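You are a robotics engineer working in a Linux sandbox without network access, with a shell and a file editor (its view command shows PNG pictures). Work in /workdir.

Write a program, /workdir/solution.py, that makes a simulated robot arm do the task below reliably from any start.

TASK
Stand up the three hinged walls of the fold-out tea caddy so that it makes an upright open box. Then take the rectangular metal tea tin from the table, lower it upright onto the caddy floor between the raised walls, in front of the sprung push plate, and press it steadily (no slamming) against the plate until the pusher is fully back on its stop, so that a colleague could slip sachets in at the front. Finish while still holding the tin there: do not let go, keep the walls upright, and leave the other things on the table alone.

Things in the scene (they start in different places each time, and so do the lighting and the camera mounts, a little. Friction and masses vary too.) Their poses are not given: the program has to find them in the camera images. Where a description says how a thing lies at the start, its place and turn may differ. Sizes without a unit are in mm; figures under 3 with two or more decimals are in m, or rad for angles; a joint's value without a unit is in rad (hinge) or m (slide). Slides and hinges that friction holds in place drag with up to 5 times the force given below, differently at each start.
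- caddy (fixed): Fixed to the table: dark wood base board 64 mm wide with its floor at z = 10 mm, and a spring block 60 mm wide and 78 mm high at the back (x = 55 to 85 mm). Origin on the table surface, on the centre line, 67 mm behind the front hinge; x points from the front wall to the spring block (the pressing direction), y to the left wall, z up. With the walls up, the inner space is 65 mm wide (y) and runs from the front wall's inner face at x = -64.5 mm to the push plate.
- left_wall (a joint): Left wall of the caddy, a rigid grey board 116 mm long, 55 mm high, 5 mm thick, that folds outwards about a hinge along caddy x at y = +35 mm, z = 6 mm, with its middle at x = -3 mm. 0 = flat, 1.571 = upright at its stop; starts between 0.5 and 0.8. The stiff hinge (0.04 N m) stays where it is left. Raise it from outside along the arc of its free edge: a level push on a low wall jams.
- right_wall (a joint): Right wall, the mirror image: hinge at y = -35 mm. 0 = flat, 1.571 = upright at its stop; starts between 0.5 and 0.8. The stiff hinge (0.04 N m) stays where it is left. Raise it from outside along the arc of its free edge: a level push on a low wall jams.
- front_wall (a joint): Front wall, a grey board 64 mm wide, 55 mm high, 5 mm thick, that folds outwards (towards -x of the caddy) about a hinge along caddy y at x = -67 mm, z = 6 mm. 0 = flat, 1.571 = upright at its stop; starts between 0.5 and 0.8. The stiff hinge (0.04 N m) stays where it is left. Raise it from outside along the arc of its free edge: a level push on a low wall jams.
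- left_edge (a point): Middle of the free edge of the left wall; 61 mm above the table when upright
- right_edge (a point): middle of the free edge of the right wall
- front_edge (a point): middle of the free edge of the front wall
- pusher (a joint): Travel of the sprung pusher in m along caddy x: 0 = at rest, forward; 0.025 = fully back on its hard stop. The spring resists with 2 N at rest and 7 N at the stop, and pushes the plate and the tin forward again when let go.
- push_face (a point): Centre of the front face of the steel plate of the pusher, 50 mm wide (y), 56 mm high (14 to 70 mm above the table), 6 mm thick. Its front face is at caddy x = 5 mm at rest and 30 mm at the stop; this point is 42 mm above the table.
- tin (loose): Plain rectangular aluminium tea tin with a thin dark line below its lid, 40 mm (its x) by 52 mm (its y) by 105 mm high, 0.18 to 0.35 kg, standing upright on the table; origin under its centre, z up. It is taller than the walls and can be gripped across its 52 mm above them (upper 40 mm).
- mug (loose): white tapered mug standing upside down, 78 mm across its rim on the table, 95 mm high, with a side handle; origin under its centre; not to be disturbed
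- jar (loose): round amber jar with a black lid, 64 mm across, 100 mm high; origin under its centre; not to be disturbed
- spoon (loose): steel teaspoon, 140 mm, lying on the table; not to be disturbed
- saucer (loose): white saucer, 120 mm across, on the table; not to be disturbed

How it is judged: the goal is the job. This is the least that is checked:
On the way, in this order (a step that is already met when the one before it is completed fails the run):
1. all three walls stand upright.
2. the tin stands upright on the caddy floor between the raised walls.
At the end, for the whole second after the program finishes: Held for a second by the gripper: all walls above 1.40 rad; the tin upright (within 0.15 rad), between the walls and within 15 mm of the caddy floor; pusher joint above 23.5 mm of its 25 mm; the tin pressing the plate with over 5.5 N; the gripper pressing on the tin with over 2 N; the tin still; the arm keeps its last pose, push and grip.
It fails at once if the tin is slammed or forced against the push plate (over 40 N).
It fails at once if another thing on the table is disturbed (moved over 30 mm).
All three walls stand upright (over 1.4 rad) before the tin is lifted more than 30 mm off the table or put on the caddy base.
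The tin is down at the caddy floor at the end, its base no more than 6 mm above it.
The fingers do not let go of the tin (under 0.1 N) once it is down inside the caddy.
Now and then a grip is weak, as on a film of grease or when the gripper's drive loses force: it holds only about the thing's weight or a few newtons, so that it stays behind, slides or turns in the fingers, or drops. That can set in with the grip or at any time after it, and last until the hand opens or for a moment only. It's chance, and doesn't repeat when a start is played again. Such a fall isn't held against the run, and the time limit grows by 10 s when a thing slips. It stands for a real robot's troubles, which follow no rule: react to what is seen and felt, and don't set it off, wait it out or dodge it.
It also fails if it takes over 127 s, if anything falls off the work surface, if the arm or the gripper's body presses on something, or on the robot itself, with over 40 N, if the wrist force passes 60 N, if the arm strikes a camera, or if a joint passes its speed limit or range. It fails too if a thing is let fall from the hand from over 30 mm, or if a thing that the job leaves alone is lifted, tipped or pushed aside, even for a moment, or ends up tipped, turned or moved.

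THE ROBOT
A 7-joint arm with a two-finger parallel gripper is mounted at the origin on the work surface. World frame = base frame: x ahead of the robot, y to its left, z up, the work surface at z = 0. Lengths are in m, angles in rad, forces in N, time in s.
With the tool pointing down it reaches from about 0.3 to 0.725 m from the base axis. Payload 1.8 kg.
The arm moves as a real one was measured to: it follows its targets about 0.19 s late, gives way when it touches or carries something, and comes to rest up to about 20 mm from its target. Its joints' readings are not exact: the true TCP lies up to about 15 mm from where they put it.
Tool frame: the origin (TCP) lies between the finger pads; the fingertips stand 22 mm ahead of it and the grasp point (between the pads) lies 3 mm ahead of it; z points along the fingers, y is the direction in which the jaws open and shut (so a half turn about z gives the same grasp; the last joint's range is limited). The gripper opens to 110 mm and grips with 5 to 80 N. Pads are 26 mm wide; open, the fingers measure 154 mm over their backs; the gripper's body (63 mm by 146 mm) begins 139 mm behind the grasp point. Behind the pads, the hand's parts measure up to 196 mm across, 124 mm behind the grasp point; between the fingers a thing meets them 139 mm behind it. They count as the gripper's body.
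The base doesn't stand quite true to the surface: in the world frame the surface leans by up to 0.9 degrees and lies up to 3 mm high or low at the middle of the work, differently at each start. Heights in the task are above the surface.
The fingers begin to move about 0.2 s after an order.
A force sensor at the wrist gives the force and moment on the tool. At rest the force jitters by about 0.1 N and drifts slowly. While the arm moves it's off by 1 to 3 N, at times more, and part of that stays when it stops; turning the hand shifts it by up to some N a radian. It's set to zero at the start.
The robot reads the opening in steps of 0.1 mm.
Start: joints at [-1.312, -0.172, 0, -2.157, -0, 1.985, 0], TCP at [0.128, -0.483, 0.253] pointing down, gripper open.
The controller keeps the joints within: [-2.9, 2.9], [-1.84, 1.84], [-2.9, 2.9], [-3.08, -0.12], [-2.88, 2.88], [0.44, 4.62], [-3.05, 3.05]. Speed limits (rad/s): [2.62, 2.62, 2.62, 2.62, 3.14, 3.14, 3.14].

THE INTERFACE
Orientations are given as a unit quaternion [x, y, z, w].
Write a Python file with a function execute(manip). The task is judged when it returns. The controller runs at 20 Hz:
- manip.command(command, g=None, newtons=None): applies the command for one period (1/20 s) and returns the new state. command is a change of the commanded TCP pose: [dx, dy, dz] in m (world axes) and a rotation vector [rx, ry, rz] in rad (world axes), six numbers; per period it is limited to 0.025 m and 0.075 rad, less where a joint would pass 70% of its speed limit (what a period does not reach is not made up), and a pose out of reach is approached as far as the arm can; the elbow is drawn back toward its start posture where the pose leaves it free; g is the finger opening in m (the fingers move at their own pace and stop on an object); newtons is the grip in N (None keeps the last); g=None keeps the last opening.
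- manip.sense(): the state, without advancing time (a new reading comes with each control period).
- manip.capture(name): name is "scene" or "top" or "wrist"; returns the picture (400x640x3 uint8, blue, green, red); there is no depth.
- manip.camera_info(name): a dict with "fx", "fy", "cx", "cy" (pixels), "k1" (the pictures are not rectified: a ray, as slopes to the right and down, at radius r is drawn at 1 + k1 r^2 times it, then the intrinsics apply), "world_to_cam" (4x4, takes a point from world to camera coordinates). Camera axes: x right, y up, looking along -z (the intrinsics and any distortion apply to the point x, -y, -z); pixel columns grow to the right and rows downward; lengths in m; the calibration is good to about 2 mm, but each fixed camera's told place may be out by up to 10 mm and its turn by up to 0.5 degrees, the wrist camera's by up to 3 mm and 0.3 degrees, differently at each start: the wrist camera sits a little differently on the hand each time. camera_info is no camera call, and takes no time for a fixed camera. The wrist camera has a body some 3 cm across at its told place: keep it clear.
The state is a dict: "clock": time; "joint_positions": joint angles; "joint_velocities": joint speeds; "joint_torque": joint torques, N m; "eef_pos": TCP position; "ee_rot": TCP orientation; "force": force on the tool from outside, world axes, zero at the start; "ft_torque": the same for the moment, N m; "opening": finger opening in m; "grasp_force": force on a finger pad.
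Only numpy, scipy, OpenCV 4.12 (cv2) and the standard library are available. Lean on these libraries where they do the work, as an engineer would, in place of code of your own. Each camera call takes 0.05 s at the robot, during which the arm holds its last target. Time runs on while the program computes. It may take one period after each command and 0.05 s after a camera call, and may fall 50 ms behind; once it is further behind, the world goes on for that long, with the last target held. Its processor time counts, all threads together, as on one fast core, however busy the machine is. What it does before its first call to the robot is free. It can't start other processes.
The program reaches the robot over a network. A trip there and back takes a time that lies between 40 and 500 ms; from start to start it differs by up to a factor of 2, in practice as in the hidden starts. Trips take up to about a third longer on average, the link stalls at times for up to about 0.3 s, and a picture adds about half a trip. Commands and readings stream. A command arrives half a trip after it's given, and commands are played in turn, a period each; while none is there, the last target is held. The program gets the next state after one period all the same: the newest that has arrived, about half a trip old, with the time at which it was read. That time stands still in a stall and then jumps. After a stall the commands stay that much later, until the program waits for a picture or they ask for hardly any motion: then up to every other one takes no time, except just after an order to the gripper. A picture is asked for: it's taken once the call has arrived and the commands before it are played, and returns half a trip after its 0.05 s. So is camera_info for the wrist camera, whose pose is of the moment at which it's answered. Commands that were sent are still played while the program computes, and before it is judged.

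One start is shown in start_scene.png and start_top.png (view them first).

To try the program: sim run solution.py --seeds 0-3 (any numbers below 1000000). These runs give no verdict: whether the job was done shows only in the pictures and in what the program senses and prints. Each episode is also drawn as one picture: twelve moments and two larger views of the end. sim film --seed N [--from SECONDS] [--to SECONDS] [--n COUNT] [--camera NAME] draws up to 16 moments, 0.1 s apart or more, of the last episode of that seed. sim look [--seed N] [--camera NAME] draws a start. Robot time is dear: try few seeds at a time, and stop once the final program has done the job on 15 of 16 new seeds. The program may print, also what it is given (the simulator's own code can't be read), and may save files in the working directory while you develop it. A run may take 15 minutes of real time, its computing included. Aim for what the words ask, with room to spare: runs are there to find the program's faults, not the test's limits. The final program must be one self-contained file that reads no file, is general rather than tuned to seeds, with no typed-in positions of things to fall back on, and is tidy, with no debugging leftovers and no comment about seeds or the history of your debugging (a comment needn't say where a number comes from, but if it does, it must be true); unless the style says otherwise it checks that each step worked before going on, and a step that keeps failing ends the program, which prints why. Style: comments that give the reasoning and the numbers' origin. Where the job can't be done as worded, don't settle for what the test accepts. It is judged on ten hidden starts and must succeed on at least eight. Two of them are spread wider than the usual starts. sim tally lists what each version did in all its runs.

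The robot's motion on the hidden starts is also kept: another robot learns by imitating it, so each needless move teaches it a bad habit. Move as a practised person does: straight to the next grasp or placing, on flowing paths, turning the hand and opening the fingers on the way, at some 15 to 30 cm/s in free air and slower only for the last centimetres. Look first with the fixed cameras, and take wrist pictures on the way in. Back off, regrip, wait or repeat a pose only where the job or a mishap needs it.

View /workdir/start_scene.png

View /workdir/start_top.png

```bash
cd /workdir; ls -la; sim --help; sim run --help; sim look --help; sim film --help; nproc; python3 -c "import cv2,scipy;print(cv2.__version__,scipy.__version__)"
```

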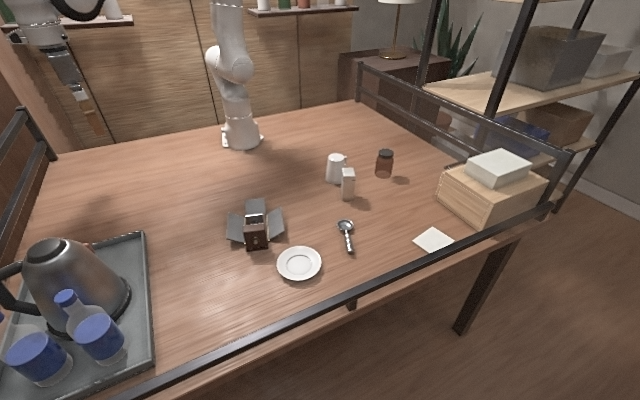

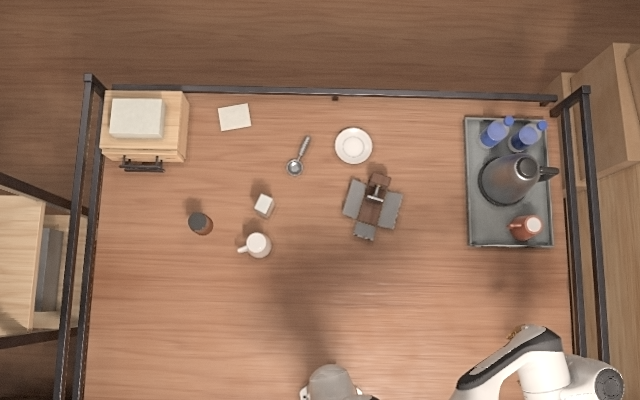

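```text
total 688
drwxr-xr-x  3 agent agent   4096 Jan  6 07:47 .
drwxr-xr-x 23 root  root    4096 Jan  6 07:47 ..
drwxr-xr-x  2 agent agent   4096 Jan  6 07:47 pics
-rw-r--r--  1 agent agent 365453 Jan  1  1970 start_scene.png
-rw-r--r--  1 agent agent 320912 Jan  1  1970 start_top.png
usage: sim [-h] {run,look,film,tally} ...

positional arguments:
  {run,look,film,tally}

options:
  -h, --help            show this help message and exit
usage: sim run [-h] [--seeds SEEDS] [--film] program

positional arguments:
  program

options:
  -h, --help     show this help message and exit
  --seeds SEEDS
  --film
usage: sim look [-h] [--seed SEED] [--camera CAMERA]

options:
  -h, --help       show this help message and exit
  --seed SEED
  --camera CAMERA
usage: sim film [-h] [--seed SEED] [--from START] [--to STOP] [--n N]
                [--camera CAMERA]

options:
  -h, --help       show this help message and exit
  --seed SEED
  --from START
  --to STOP
  --n N
  --camera CAMERA
4
4.12.0 1.16.1
```

```bash
cd /workdir; for s in 1 2 3; do sim look --seed $s; done; sim look --seed 1 --camera wrist; ls -la pics; sim tally
```

```text
picture: /workdir/pics/look_1.png
picture: /workdir/pics/look_2.png
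picture: /workdir/pics/look_3.png
picture: /workdir/pics/look_4.png
total 1420
drwxr-xr-x 2 agent agent   4096 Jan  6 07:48 .
drwxr-xr-x 3 agent agent   4096 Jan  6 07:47 ..
-rw-r--r-- 1 agent agent 372269 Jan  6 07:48 look_1.png
-rw-r--r-- 1 agent agent 370975 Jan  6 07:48 look_2.png
-rw-r--r-- 1 agent agent 367117 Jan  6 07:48 look_3.png
-rw-r--r-- 1 agent agent 330130 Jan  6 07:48 look_4.png
no runs yet
```

View /workdir/pics/look_1.png

View /workdir/pics/look_4.png

```bash
cd /workdir; for s in $(seq 0 23); do sim look --seed $s --camera top; done >/dev/null; ls pics
```

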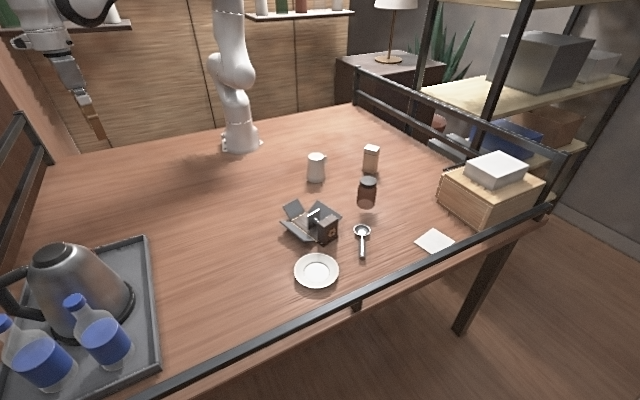

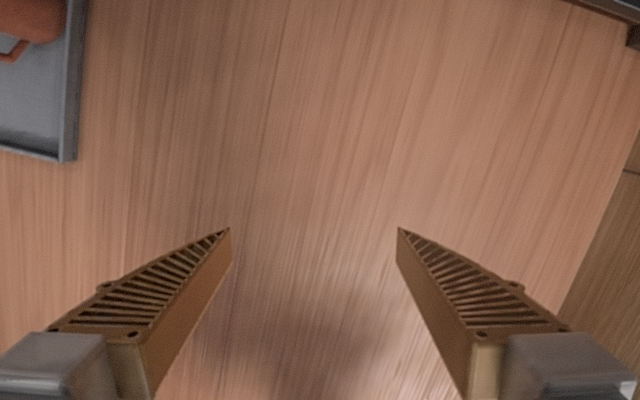

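```text
look_1.png
look_10.png
look_11.png
look_12.png
look_13.png
look_14.png
look_15.png
look_16.png
look_17.png
look_18.png
look_19.png
look_2.png
look_20.png
look_21.png
look_22.png
look_23.png
look_24.png
look_25.png
look_26.png
look_27.png
look_28.png
look_3.png
look_4.png
look_5.png
look_6.png
look_7.png
look_8.png
look_9.png
```

```bash
cd /workdir; python3 -c "
import cv2,numpy as np
ims=[cv2.imread(f'pics/look_{i}.png')[80:330,140:500] for i in range(5,29)]
cv2.imwrite('m.png',np.vstack([np.hstack(ims[i*4:i*4+4]) for i in range(6)]))"
```

View /workdir/m.png

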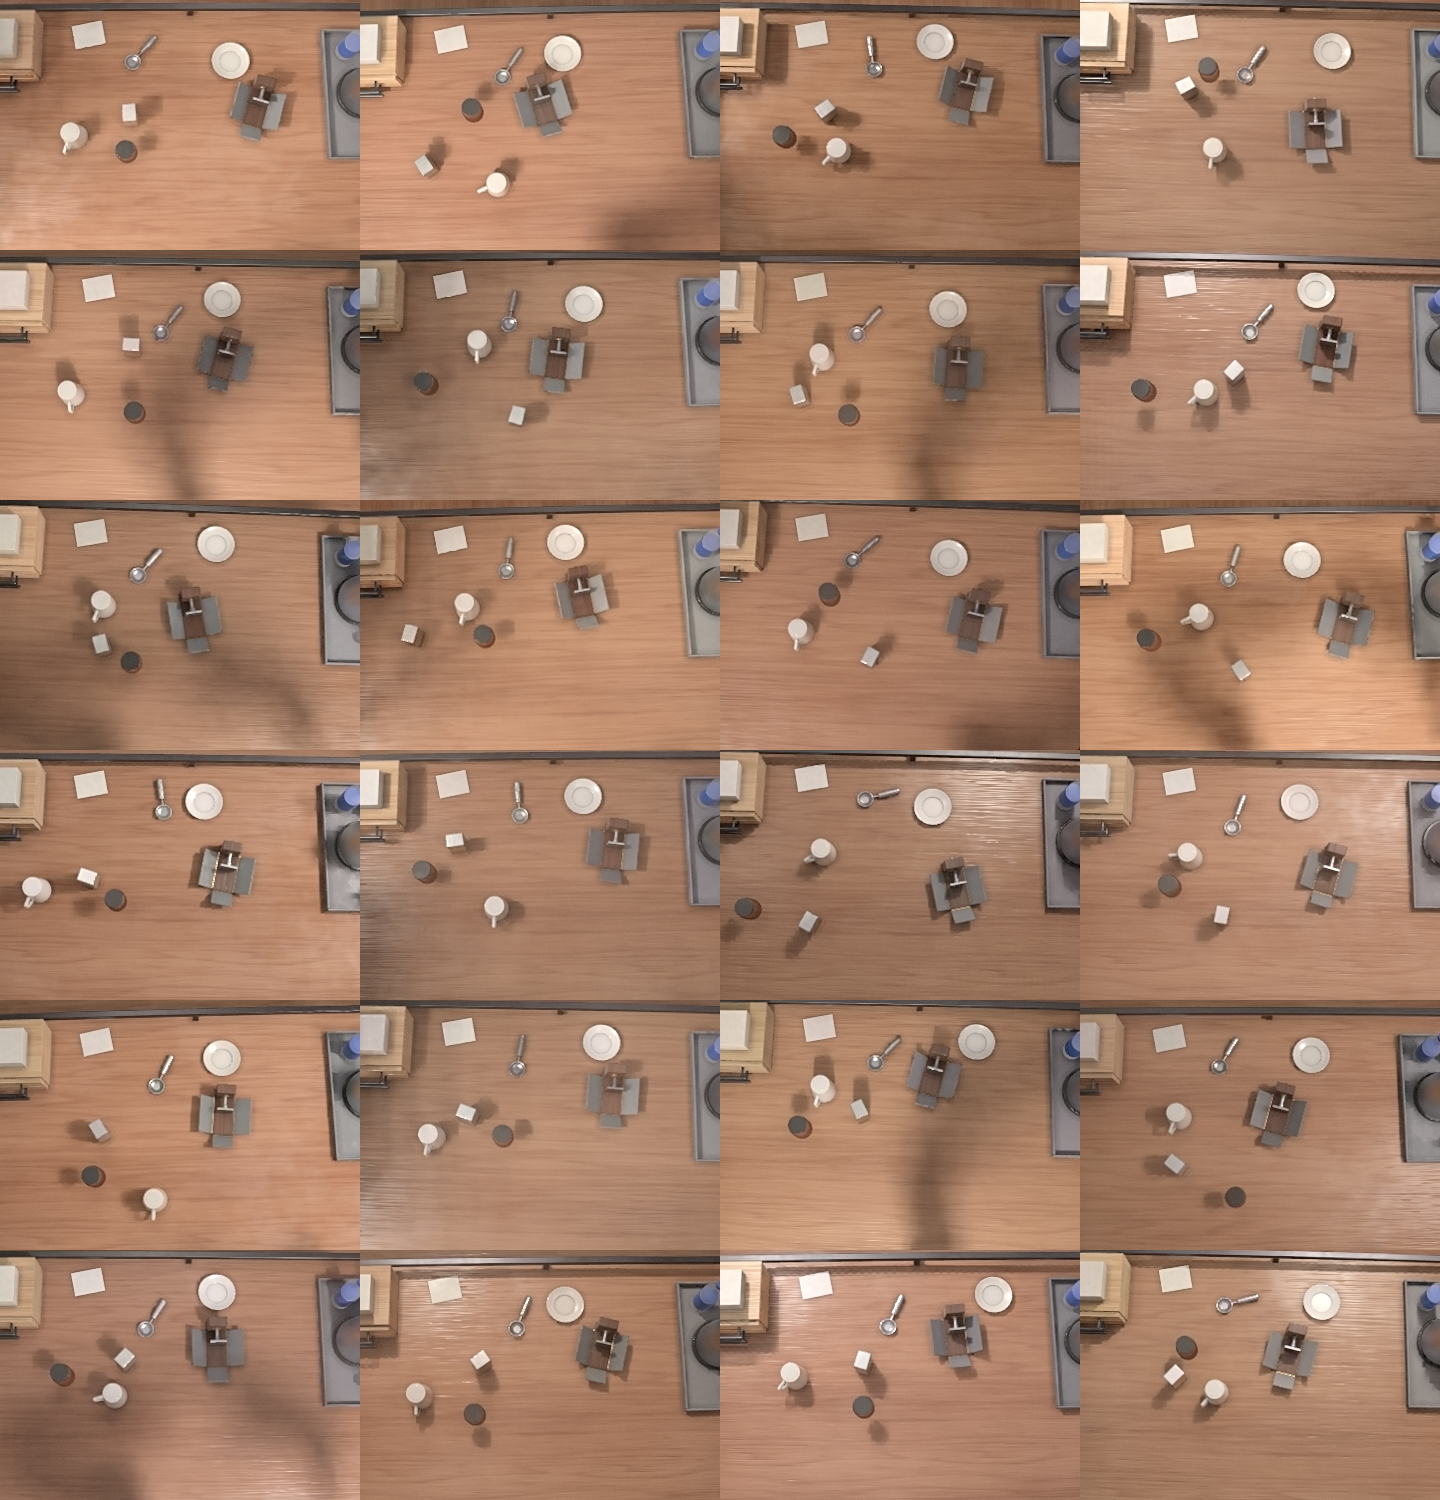

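```bash
cd /workdir; mkdir -p dev data; cat > dev/p0.py <<'E'
import numpy as np, pickle, time, os
def execute(m):
    s=m.sense(); print(s)
    d={}
    for n in ("top","scene","wrist"):
        d[n]=(m.capture(n),m.camera_info(n)); print(n,d[n][1], m.sense()['clock'])
    d['s']=m.sense()
    k=len(os.listdir('/workdir/data'))
    pickle.dump(d,open(f'/workdir/data/p0_{k}.pkl','wb'))
E
time sim run dev/p0.py --seeds 0-1; ls data
```

```text
seed 0: ran (3.37 s)
  peaks (forces smoothed over 0.04 s; joint_speed as a share of its limit): {'wrist_N': 0.07, 'joint_speed': 0.0}
  printed:
    {'clock': 0.0, 'joint_positions': array([-1.31201383e+00, -1.68186530e-01,  2.66999579e-05, -2.15653131e+00,
           -7.52951009e-08,  1.98520571e+00,  2.61849303e-05]), 'joint_velocities': array([-0.00065327, -0.00023112, -0.00061757,  0.00019666,  0.00015815,
            0.0014439 ,  0.00070517]), 'joint_torque': array([ -0.07703692, -27.33197287,  -0.2144477 ,  25.42363071,
             0.7471565 ,   2.70650975,   0.08022061]), 'eef_pos': array([ 0.12793325, -0.48323079,  0.25146878]), 'ee_rot': array([ 0.79243323, -0.60995665, -0.00124516, -0.00095552]), 'force': array([0., 0., 0.]), 'ft_torque': array([-0.00202214, -0.001308  , -0.00304162]), 'grasp_force': 0.0, 'opening': 0.11045200000000001}
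    top {'fx': 520.5187069045909, 'fy': 520.5187069045909, 'cx': 309.10570971443155, 'cy': 194.12654106455992, 'k1': -0.06883021415527942, 'world_to_cam': array([[-0.01014463, -0.99991681, -0.00796617,  0.07536242],
           [ 0.98373782, -0.01140853,  0.17924772, -0.59143369],
           [-0.17932369, -0.00601822,  0.98377172, -1.53974098],
           [ 0.        ,  0.        ,  0.        ,  1.        ]])} 0.3917
    scene {'fx': 302.7980568475597, 'fy': 302.7980568475597, 'cx': 320.0330019932292, 'cy': 200.2748061167232, 'k1': 0.01996270759718692, 'world_to_cam': array([[ 0.4424442 ,  0.89670667,  0.01266   , -0.33110582],
           [-0.57397135,  0.27230007,  0.77227557,  0.26152688],
           [ 0.68905734, -0.34895532,  0.63516153, -1.40349522],
           [ 0.        ,  0.        ,  0.        ,  1.        ]])} 1.0083
    wrist {'fx': 352.749609456774, 'fy': 352.749609456774, 'cx': 320.9932391145114, 'cy': 203.68338073955283, 'k1': -0.07216322537504283, 'world_to_cam': array([[-9.66889539e-01, -2.55195063e-01, -3.15789567e-04,
            -2.42622296e-03],
           [ 2.46607953e-01, -9.34034739e-01, -2.58386579e-01,
            -4.48870970e-01],
           [ 6.56440207e-02, -2.49909156e-01,  9.66041550e-01,
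            -5.87021441e-01],
           [ 0.00000000e+00,  0.00000000e+00,  0.00000000e+00,
             1.00000000e+00]])} 1.9167
seed 1: ran (3.12 s)
  peaks (forces smoothed over 0.04 s; joint_speed as a share of its limit): {'wrist_N': 0.07, 'joint_speed': 0.0}
  printed:
    {'clock': 0.0, 'joint_positions': array([-1.31199713e+00, -1.68189047e-01,  3.23107108e-06, -2.15655001e+00,
            4.80269069e-06,  1.98524529e+00, -7.06427168e-06]), 'joint_velocities': array([-0.0007969 , -0.0001724 ,  0.00090663,  0.00069564,  0.00019652,
            0.00066673,  0.00105758]), 'joint_torque': array([  0.31319813, -27.46637293,   0.24983926,  25.41933909,
             0.79608573,   2.6992169 ,   0.07968244]), 'eef_pos': array([ 0.1279331 , -0.48323654,  0.25146466]), 'ee_rot': array([ 0.79244082, -0.60994682, -0.00123331, -0.00095173]), 'force': array([0., 0., 0.]), 'ft_torque': array([ 0.0030015 , -0.0068673 ,  0.00203176]), 'grasp_force': 0.0, 'opening': 0.11045200000000001}
    top {'fx': 520.5187069045909, 'fy': 520.5187069045909, 'cx': 309.10570971443155, 'cy': 194.12654106455992, 'k1': -0.06883021415527942, 'world_to_cam': array([[-0.01980517, -0.99977746, -0.00726532,  0.10422486],
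           [ 0.98465096, -0.02076484,  0.17329544, -0.58171095],
           [-0.17340774, -0.00372166,  0.98484309, -1.56219232],
           [ 0.        ,  0.        ,  0.        ,  1.        ]])} 0.3417
    scene {'fx': 302.7980568475597, 'fy': 302.7980568475597, 'cx': 320.0330019932292, 'cy': 200.2748061167232, 'k1': 0.01996270759718692, 'world_to_cam': array([[ 0.46761646,  0.88392559,  0.00322479, -0.35307441],
           [-0.53536572,  0.28031373,  0.79674824,  0.24844653],
           [ 0.70336221, -0.37429904,  0.60430277, -1.39039915],
           [ 0.        ,  0.        ,  0.        ,  1.        ]])} 0.8333
    wrist {'fx': 352.749609456774, 'fy': 352.749609456774, 'cx': 320.9932391145114, 'cy': 203.68338073955283, 'k1': -0.07216322537504283, 'world_to_cam': array([[-9.66889627e-01, -2.55194728e-01, -3.16106173e-04,
            -2.42770517e-03],
           [ 2.46608440e-01, -9.34037588e-01, -2.58375817e-01,
            -4.48871950e-01],
           [ 6.56408911e-02, -2.49898851e-01,  9.66044428e-01,
            -5.87024350e-01],
           [ 0.00000000e+00,  0.00000000e+00,  0.00000000e+00,
             1.00000000e+00]])} 1.6583
2 run
p0_0.pkl
p0_1.pkl

real	0m2.387s
user	0m0.016s
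sys	0m0.011s
```

```bash
cd /workdir; cat > dev/a0.py <<'E'
import pickle,numpy as np,cv2
from scipy.spatial.transform import Rotation as R
np.set_printoptions(precision=4,suppress=True)
for k in (0,1):
    d=pickle.load(open(f'data/p0_{k}.pkl','rb'))
    s=d['s'];T=np.eye(4);T[:3,:3]=R.from_quat(s['ee_rot']).as_matrix();T[:3,3]=s['eef_pos']
    print(T); print(np.linalg.inv(T)@np.linalg.inv(d['wrist'][1]['world_to_cam']))
    for n in('top','scene'): print(np.linalg.inv(d[n][1]['world_to_cam'])[:3,3])
a=cv2.resize(d['top'][0][110:290,190:400],None,fx=4,fy=4,interpolation=cv2.INTER_CUBIC)
b=cv2.resize(d['scene'][0][120:300,220:430],None,fx=4,fy=4,interpolation=cv2.INTER_CUBIC)
cv2.imwrite('m.png',np.hstack([a,b]))
E
python3 dev/a0.py; ls pics | tail -5
```

View /workdir/m.png

```text
[[ 0.256  -0.9667 -0.0008  0.1279]
 [-0.9667 -0.256   0.003  -0.4832]
 [-0.0031 -0.     -1.      0.2515]
 [ 0.      0.      0.      1.    ]]
[[-0.0008  0.9668  0.2554  0.0848]
 [ 1.      0.0007  0.0005  0.003 ]
 [ 0.0003  0.2554 -0.9668 -0.1999]
 [ 0.      0.      0.      1.    ]]
[0.304  0.0863 1.6401]
[ 1.2761 -0.278   0.6434]
[[ 0.2559 -0.9667 -0.0008  0.1279]
 [-0.9667 -0.2559  0.003  -0.4832]
 [-0.0031  0.     -1.      0.2515]
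 [ 0.      0.      0.      1.    ]]
[[-0.0007  0.9668  0.2554  0.0848]
 [ 1.      0.0006  0.0005  0.003 ]
 [ 0.0003  0.2554 -0.9668 -0.1999]
 [ 0.      0.      0.      1.    ]]
[0.3065 0.0593 1.6214]
[ 1.2637 -0.2641  0.6937]
look_5.png
look_6.png
look_7.png
look_8.png
look_9.png
```

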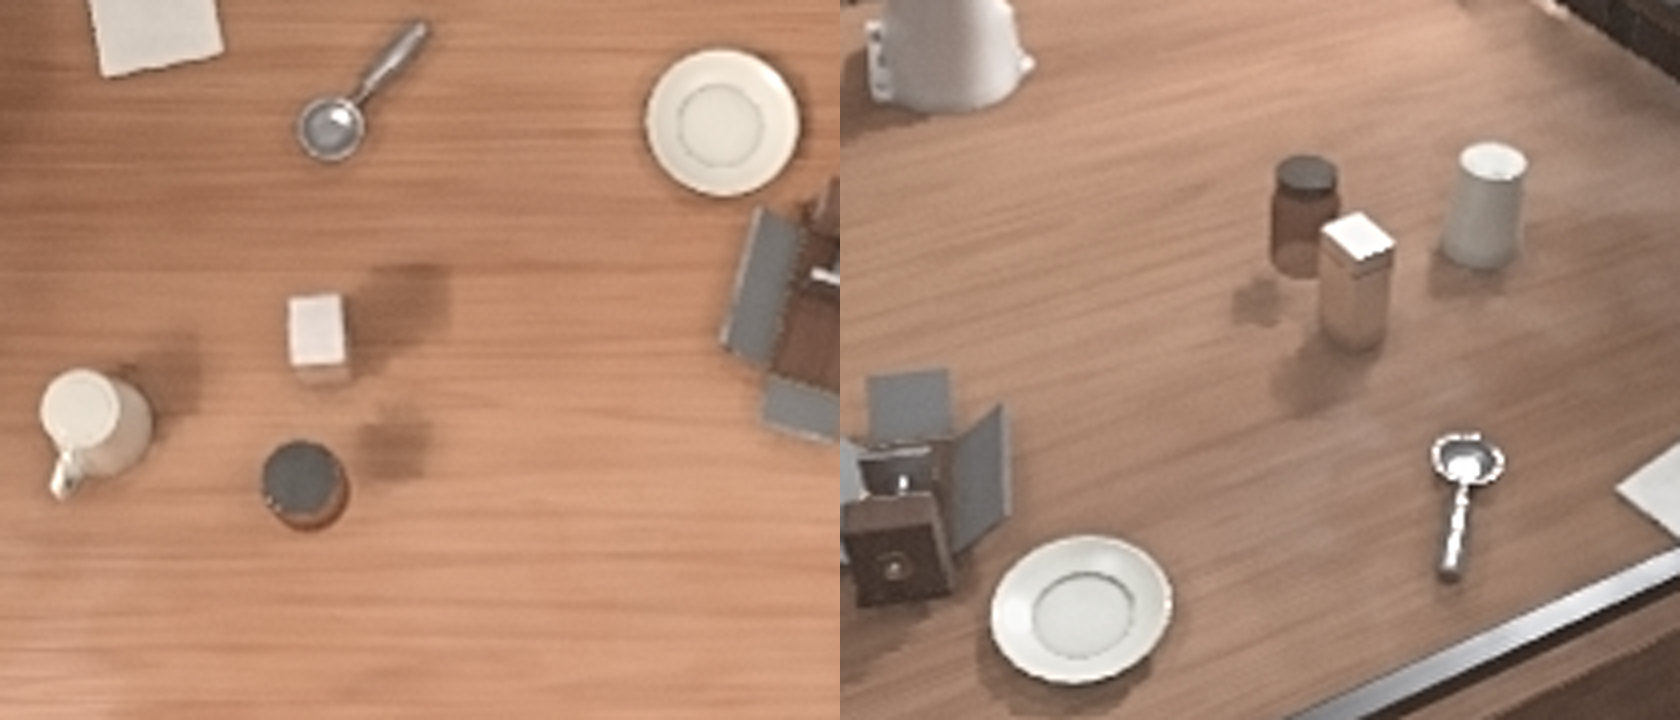

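```bash
cd /workdir; for s in $(seq 24 63); do sim look --seed $s --camera top; done >/dev/null; mkdir -p tops; for i in $(seq 5 68); do cp pics/look_$i.png tops/$((i-5)).png; done; python3 -c "
import cv2,numpy as np
def f(i):
    im=cv2.imread(f'tops/{i}.png')[80:330,140:500].astype(np.float32)
    s=(im[...,2]-im[...,0])/(im[...,2]+im[...,0]+10)
    bg=cv2.medianBlur(np.clip(s*500,0,255).astype(np.uint8),81)/500
    return np.clip(255*(1-s/bg),0,255).astype(np.uint8)
ims=[f(i) for i in range(24)]
cv2.imwrite('m.png',np.vstack([np.hstack(ims[i*4:i*4+4]) for i in range(6)]))"
```

View /workdir/m.png

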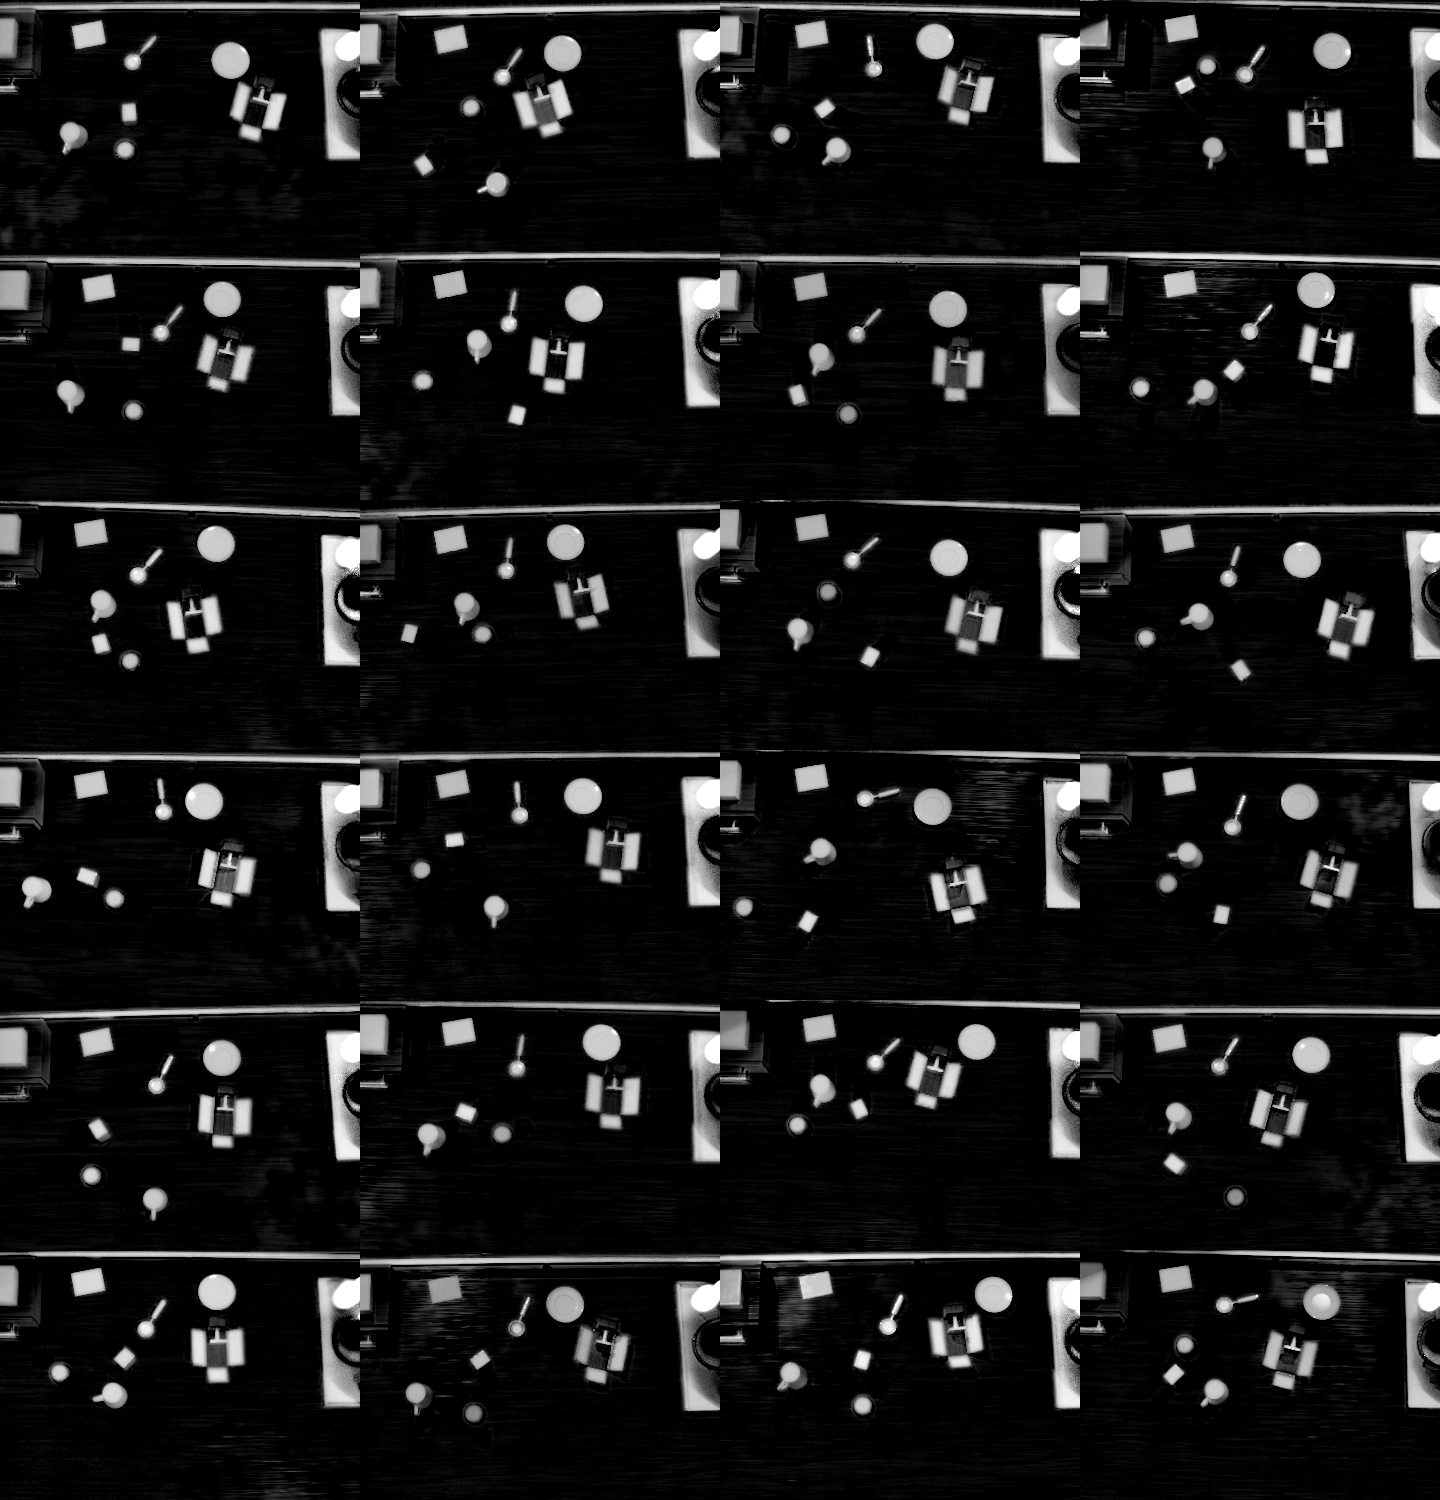

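```bash
cd /workdir; cat > dev/vis0.py <<'E'
import cv2, numpy as np
from scipy.spatial.transform import Rotation
from scipy.optimize import least_squares
cv2.setNumThreads(1)
def rot_z(a):
    c, s = np.cos(a), np.sin(a)
    return np.array([[c, -s, 0], [s, c, 0], [0, 0, 1.0]])
class View:
    def __init__(self, image, info, world_to_cam=None):
        self.image, self.info = image, info
        self.T = np.asarray(info["world_to_cam"] if world_to_cam is None else world_to_cam)
        self.centre = -self.T[:3, :3].T @ self.T[:3, 3]
        b, _, r = cv2.split(image.astype(np.float32))
        self.warmth = (r - b) / (r + b + 10)
    def project(self, p):
        c = p @ self.T[:3, :3].T + self.T[:3, 3]
        u, v = c[..., 0] / -c[..., 2], c[..., 1] / c[..., 2]
        i = self.info
        d = 1 + i["k1"] * (u * u + v * v)
        return np.stack([i["fx"] * u * d + i["cx"], i["fy"] * v * d + i["cy"]], -1)
    def plan(self, layer, xs, ys, z):
        X, Y = np.meshgrid(xs, ys, indexing="ij")
        px = self.project(np.stack([X, Y, np.full_like(X, z)], -1)).astype(np.float32)
        return cv2.remap(layer, px, None, cv2.INTER_LINEAR, borderMode=cv2.BORDER_REPLICATE)
    def greyness(self):
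        small = np.clip(self.warmth[::4, ::4] * 500, 1, 255).astype(np.uint8)
        wood = cv2.resize(cv2.medianBlur(small, 21), self.warmth.shape[::-1]) / np.float32(500)
        return np.clip(1 - self.warmth / np.maximum(wood, 0.08), 0, 1)
def best_match(plan, xs, ys, half, shape, yaws):
    step = xs[1] - xs[0]; n = int(half / step)
    X, Y = np.meshgrid(*[np.arange(-n, n + 1) * step] * 2, indexing="ij")
    best = (-1,)
    for yaw in yaws:
        c, s = np.cos(yaw), np.sin(yaw)
        t = shape(c * X + s * Y, c * Y - s * X).astype(np.float32)
        _, score, _, (j, i) = cv2.minMaxLoc(cv2.matchTemplate(plan, t, cv2.TM_CCOEFF_NORMED))
        best = max(best, (score, xs[i + n], ys[j + n], yaw))
    return best
def box(x, y, cx, cy, hx, hy, soft=0.004):
    return np.clip(0.5 + np.minimum(hx - abs(x - cx), hy - abs(y - cy)) / soft, 0, 1)
def find_caddy(v):
    xs, ys = np.arange(0.2, 0.9, 0.004), np.arange(-0.5, 0.5, 0.004)
    plan = v.plan(v.greyness(), xs, ys, 0.022)
    sh = lambda x, y: box(x, abs(y), -0.003, 0.057, 0.058, 0.022) + box(x, y, -0.089, 0, 0.022, 0.032)
    return best_match(plan, xs, ys, 0.124, sh, np.arange(-1.2, 1.21, 0.08))
def find_tin(v):
    xs, ys = np.arange(0.15, 0.85, 0.003), np.arange(-0.45, 0.6, 0.003)
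    lum=v.image.min(2).astype(np.float32)
    plan = v.plan(v.greyness()*lum, xs, ys, 0.105)
    plan+=np.random.default_rng(0).normal(0,3,plan.shape).astype(np.float32)
    sh = lambda x, y: box(x, y, 0, 0, 0.02, 0.026)
    return best_match(plan, xs, ys, 0.05, sh, np.arange(-np.pi/2, np.pi/2, 0.13))
E
cat > dev/t0.py <<'E'
import sys;sys.path.insert(0,'dev')
from vis0 import *
import pickle,time
info=pickle.load(open('data/p0_0.pkl','rb'))['top'][1]
out=[]
for i in range(64):
    im=cv2.imread(f'tops/{i}.png');t=time.process_time();v=View(im,info);c=find_caddy(v);tn=find_tin(v)
    print(i,np.round(c,3),np.round(tn,3),round(time.process_time()-t,2))
    im=im.copy()
    for (s,x,y,a),hx,hy,z in((c,.07,.035,.01),(tn,.02,.026,.105)):
        P=np.array([[hx,hy,z],[-hx,hy,z],[-hx,-hy,z],[hx,-hy,z]])@rot_z(a).T+[x,y,0]
        cv2.polylines(im,[np.int32(v.project(P)*16)],True,(0,255,0),1,cv2.LINE_AA,4)
    out.append(im[120:300,150:450])
cv2.imwrite('m.png',np.vstack([np.hstack(out[i*6:i*6+6]) for i in range(10)]))
E
python3 dev/t0.py
```

View /workdir/m.png

```text
0 [ 0.82   0.612 -0.188 -0.32 ] [ 0.971  0.582  0.213 -1.441] 0.05
1 [0.806 0.624 0.052 0.24 ] [ 0.967  0.429  0.408 -0.921] 0.05
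2 [ 0.838  0.664 -0.152 -0.24 ] [0.971 0.597 0.288 0.639] 0.05
3 [ 0.913  0.54  -0.112  0.   ] [0.971 0.669 0.285 0.509] 0.05
4 [ 0.886  0.608 -0.084 -0.32 ] [ 0.973  0.639  0.207 -0.141] 0.05
5 [ 0.908  0.608  0.004 -0.16 ] [0.978 0.423 0.132 1.289] 0.05
6 [ 0.862  0.58  -0.12  -0.08 ] [ 0.964  0.489  0.369 -1.311] 0.05
7 [ 0.917  0.64  -0.152 -0.24 ] [0.972 0.558 0.141 0.769] 0.05
8 [0.909 0.58  0.016 0.08 ] [ 0.976  0.492  0.3   -1.311] 0.05
9 [ 0.888  0.644 -0.072  0.16 ] [0.979 0.525 0.453 1.289] 0.05
10 [ 0.858  0.568 -0.172 -0.24 ] [0.966 0.45  0.153 1.029] 0.05
11 [ 0.883  0.56  -0.212 -0.32 ] [ 0.964  0.408  0.12  -1.051] 0.05
12 [ 0.862  0.564 -0.088 -0.24 ] [ 0.974  0.543  0.339 -0.401] 0.05
13 [ 0.891  0.636 -0.176 -0.16 ] [0.974 0.654 0.318 0.119] 0.05
14 [ 0.89   0.512 -0.12   0.16 ] [0.975 0.408 0.336 1.029] 0.05
15 [ 0.884  0.556 -0.156 -0.32 ] [0.973 0.426 0.177 1.419] 0.05
16 [ 0.895  0.588 -0.08  -0.08 ] [ 0.96   0.537  0.306 -1.051] 0.05
17 [ 0.889  0.648 -0.172 -0.08 ] [ 0.976  0.585  0.285 -0.401] 0.05
18 [ 0.796  0.716 -0.052 -0.32 ] [ 0.971  0.594  0.183 -1.181] 0.05
19 [ 0.886  0.596  0.    -0.24 ] [ 0.968  0.432  0.318 -0.661] 0.05
20 [ 0.888  0.644 -0.06   0.   ] [0.968 0.597 0.228 0.769] 0.05
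21 [ 0.802  0.636 -0.136 -0.24 ] [0.965 0.594 0.24  0.639] 0.05
22 [ 0.818  0.68  -0.12   0.08 ] [0.98  0.591 0.174 1.289] 0.05
23 [ 0.864  0.62  -0.036 -0.24 ] [0.978 0.549 0.321 0.769] 0.05
24 [ 0.813  0.652 -0.152  0.   ] [ 0.966  0.558  0.312 -0.661] 0.05
25 [ 0.878  0.636 -0.116 -0.08 ] [0.971 0.45  0.324 0.639] 0.05
26 [ 0.86   0.64  -0.072  0.08 ] [0.933 0.504 0.276 0.639] 0.05
27 [ 0.869  0.612 -0.204 -0.16 ] [0.967 0.459 0.303 0.249] 0.05
28 [ 0.868  0.596  0.028 -0.32 ] [0.976 0.525 0.237 0.639] 0.05
29 [ 0.759  0.684 -0.048 -0.16 ] [ 0.975  0.606  0.168 -1.051] 0.05
30 [ 0.847  0.484 -0.212  0.08 ] [0.969 0.567 0.255 1.289] 0.05
31 [ 0.862  0.652 -0.124 -0.08 ] [0.983 0.405 0.387 1.029] 0.05
32 [ 0.893  0.648 -0.092 -0.08 ] [ 0.967  0.567  0.282 -0.791] 0.05
33 [ 0.884  0.664 -0.076 -0.24 ] [ 0.969  0.573  0.21  -0.141] 0.05
34 [ 0.851  0.52  -0.084  0.08 ] [0.972 0.528 0.414 0.379] 0.05
35 [ 0.884  0.576 -0.224  0.24 ] [ 0.962  0.519  0.351 -0.401] 0.05
36 [ 0.905  0.628 -0.016 -0.08 ] [0.98  0.603 0.345 0.379] 0.05
37 [ 0.892  0.564 -0.096  0.16 ] [ 0.981  0.426  0.081 -1.311] 0.05
38 [ 0.802  0.668 -0.16   0.   ] [ 0.958  0.57   0.222 -0.401] 0.05
39 [ 0.766  0.616  0.012 -0.16 ] [0.972 0.573 0.351 0.639] 0.05
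40 [ 0.908  0.54  -0.16  -0.24 ] [0.968 0.603 0.219 1.549] 0.05
41 [ 0.8    0.696 -0.032  0.16 ] [0.98  0.444 0.285 0.509] 0.05
42 [ 0.885  0.612 -0.176  0.08 ] [0.978 0.654 0.219 0.509] 0.05
43 [ 0.885  0.604 -0.232  0.16 ] [ 0.969  0.531  0.279 -0.011] 0.05
44 [ 0.905  0.584 -0.24   0.32 ] [ 0.968  0.543  0.408 -1.441] 0.05
45 [ 0.82   0.656 -0.052  0.16 ] [ 0.953  0.585  0.387 -0.141] 0.05
46 [ 0.87   0.584 -0.256  0.08 ] [0.973 0.558 0.426 0.769] 0.05
47 [ 0.89   0.616 -0.052 -0.24 ] [ 0.972  0.597  0.261 -0.271] 0.05
48 [ 0.829  0.7   -0.028  0.08 ] [ 0.973  0.534  0.33  -1.441] 0.05
49 [ 0.86   0.656 -0.112  0.08 ] [0.972 0.546 0.261 1.419] 0.05
50 [ 0.89   0.596 -0.032  0.24 ] [ 0.964  0.57   0.45  -1.311] 0.05
51 [ 0.87   0.576 -0.204 -0.24 ] [0.975 0.441 0.237 1.419] 0.05
52 [ 0.853  0.636 -0.076 -0.32 ] [ 0.968  0.408  0.219 -0.271] 0.05
53 [ 0.88   0.624 -0.072  0.24 ] [ 0.946  0.69   0.192 -1.441] 0.05
54 [ 0.852  0.68  -0.068  0.   ] [0.95  0.567 0.312 0.119] 0.05
55 [ 0.8    0.648 -0.12  -0.24 ] [ 0.973  0.525  0.468 -1.311] 0.05
56 [ 0.873  0.528 -0.156  0.16 ] [ 0.974  0.456  0.24  -0.661] 0.05
57 [ 0.878  0.54  -0.032 -0.08 ] [0.971 0.465 0.399 0.509] 0.05
58 [ 0.792  0.652 -0.028 -0.24 ] [ 0.964  0.552  0.258 -0.531] 0.05
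59 [ 0.79   0.636 -0.024 -0.08 ] [0.971 0.612 0.111 1.419] 0.05
60 [ 0.885  0.532 -0.132  0.24 ] [0.967 0.522 0.213 1.419] 0.05
61 [ 0.88   0.62  -0.164  0.08 ] [0.966 0.594 0.159 1.289] 0.05
62 [ 0.893  0.636 -0.168 -0.16 ] [ 0.962  0.528  0.375 -1.311] 0.05
63 [ 0.872  0.668 -0.04   0.   ] [ 0.978  0.651  0.327 -0.271] 0.05
```

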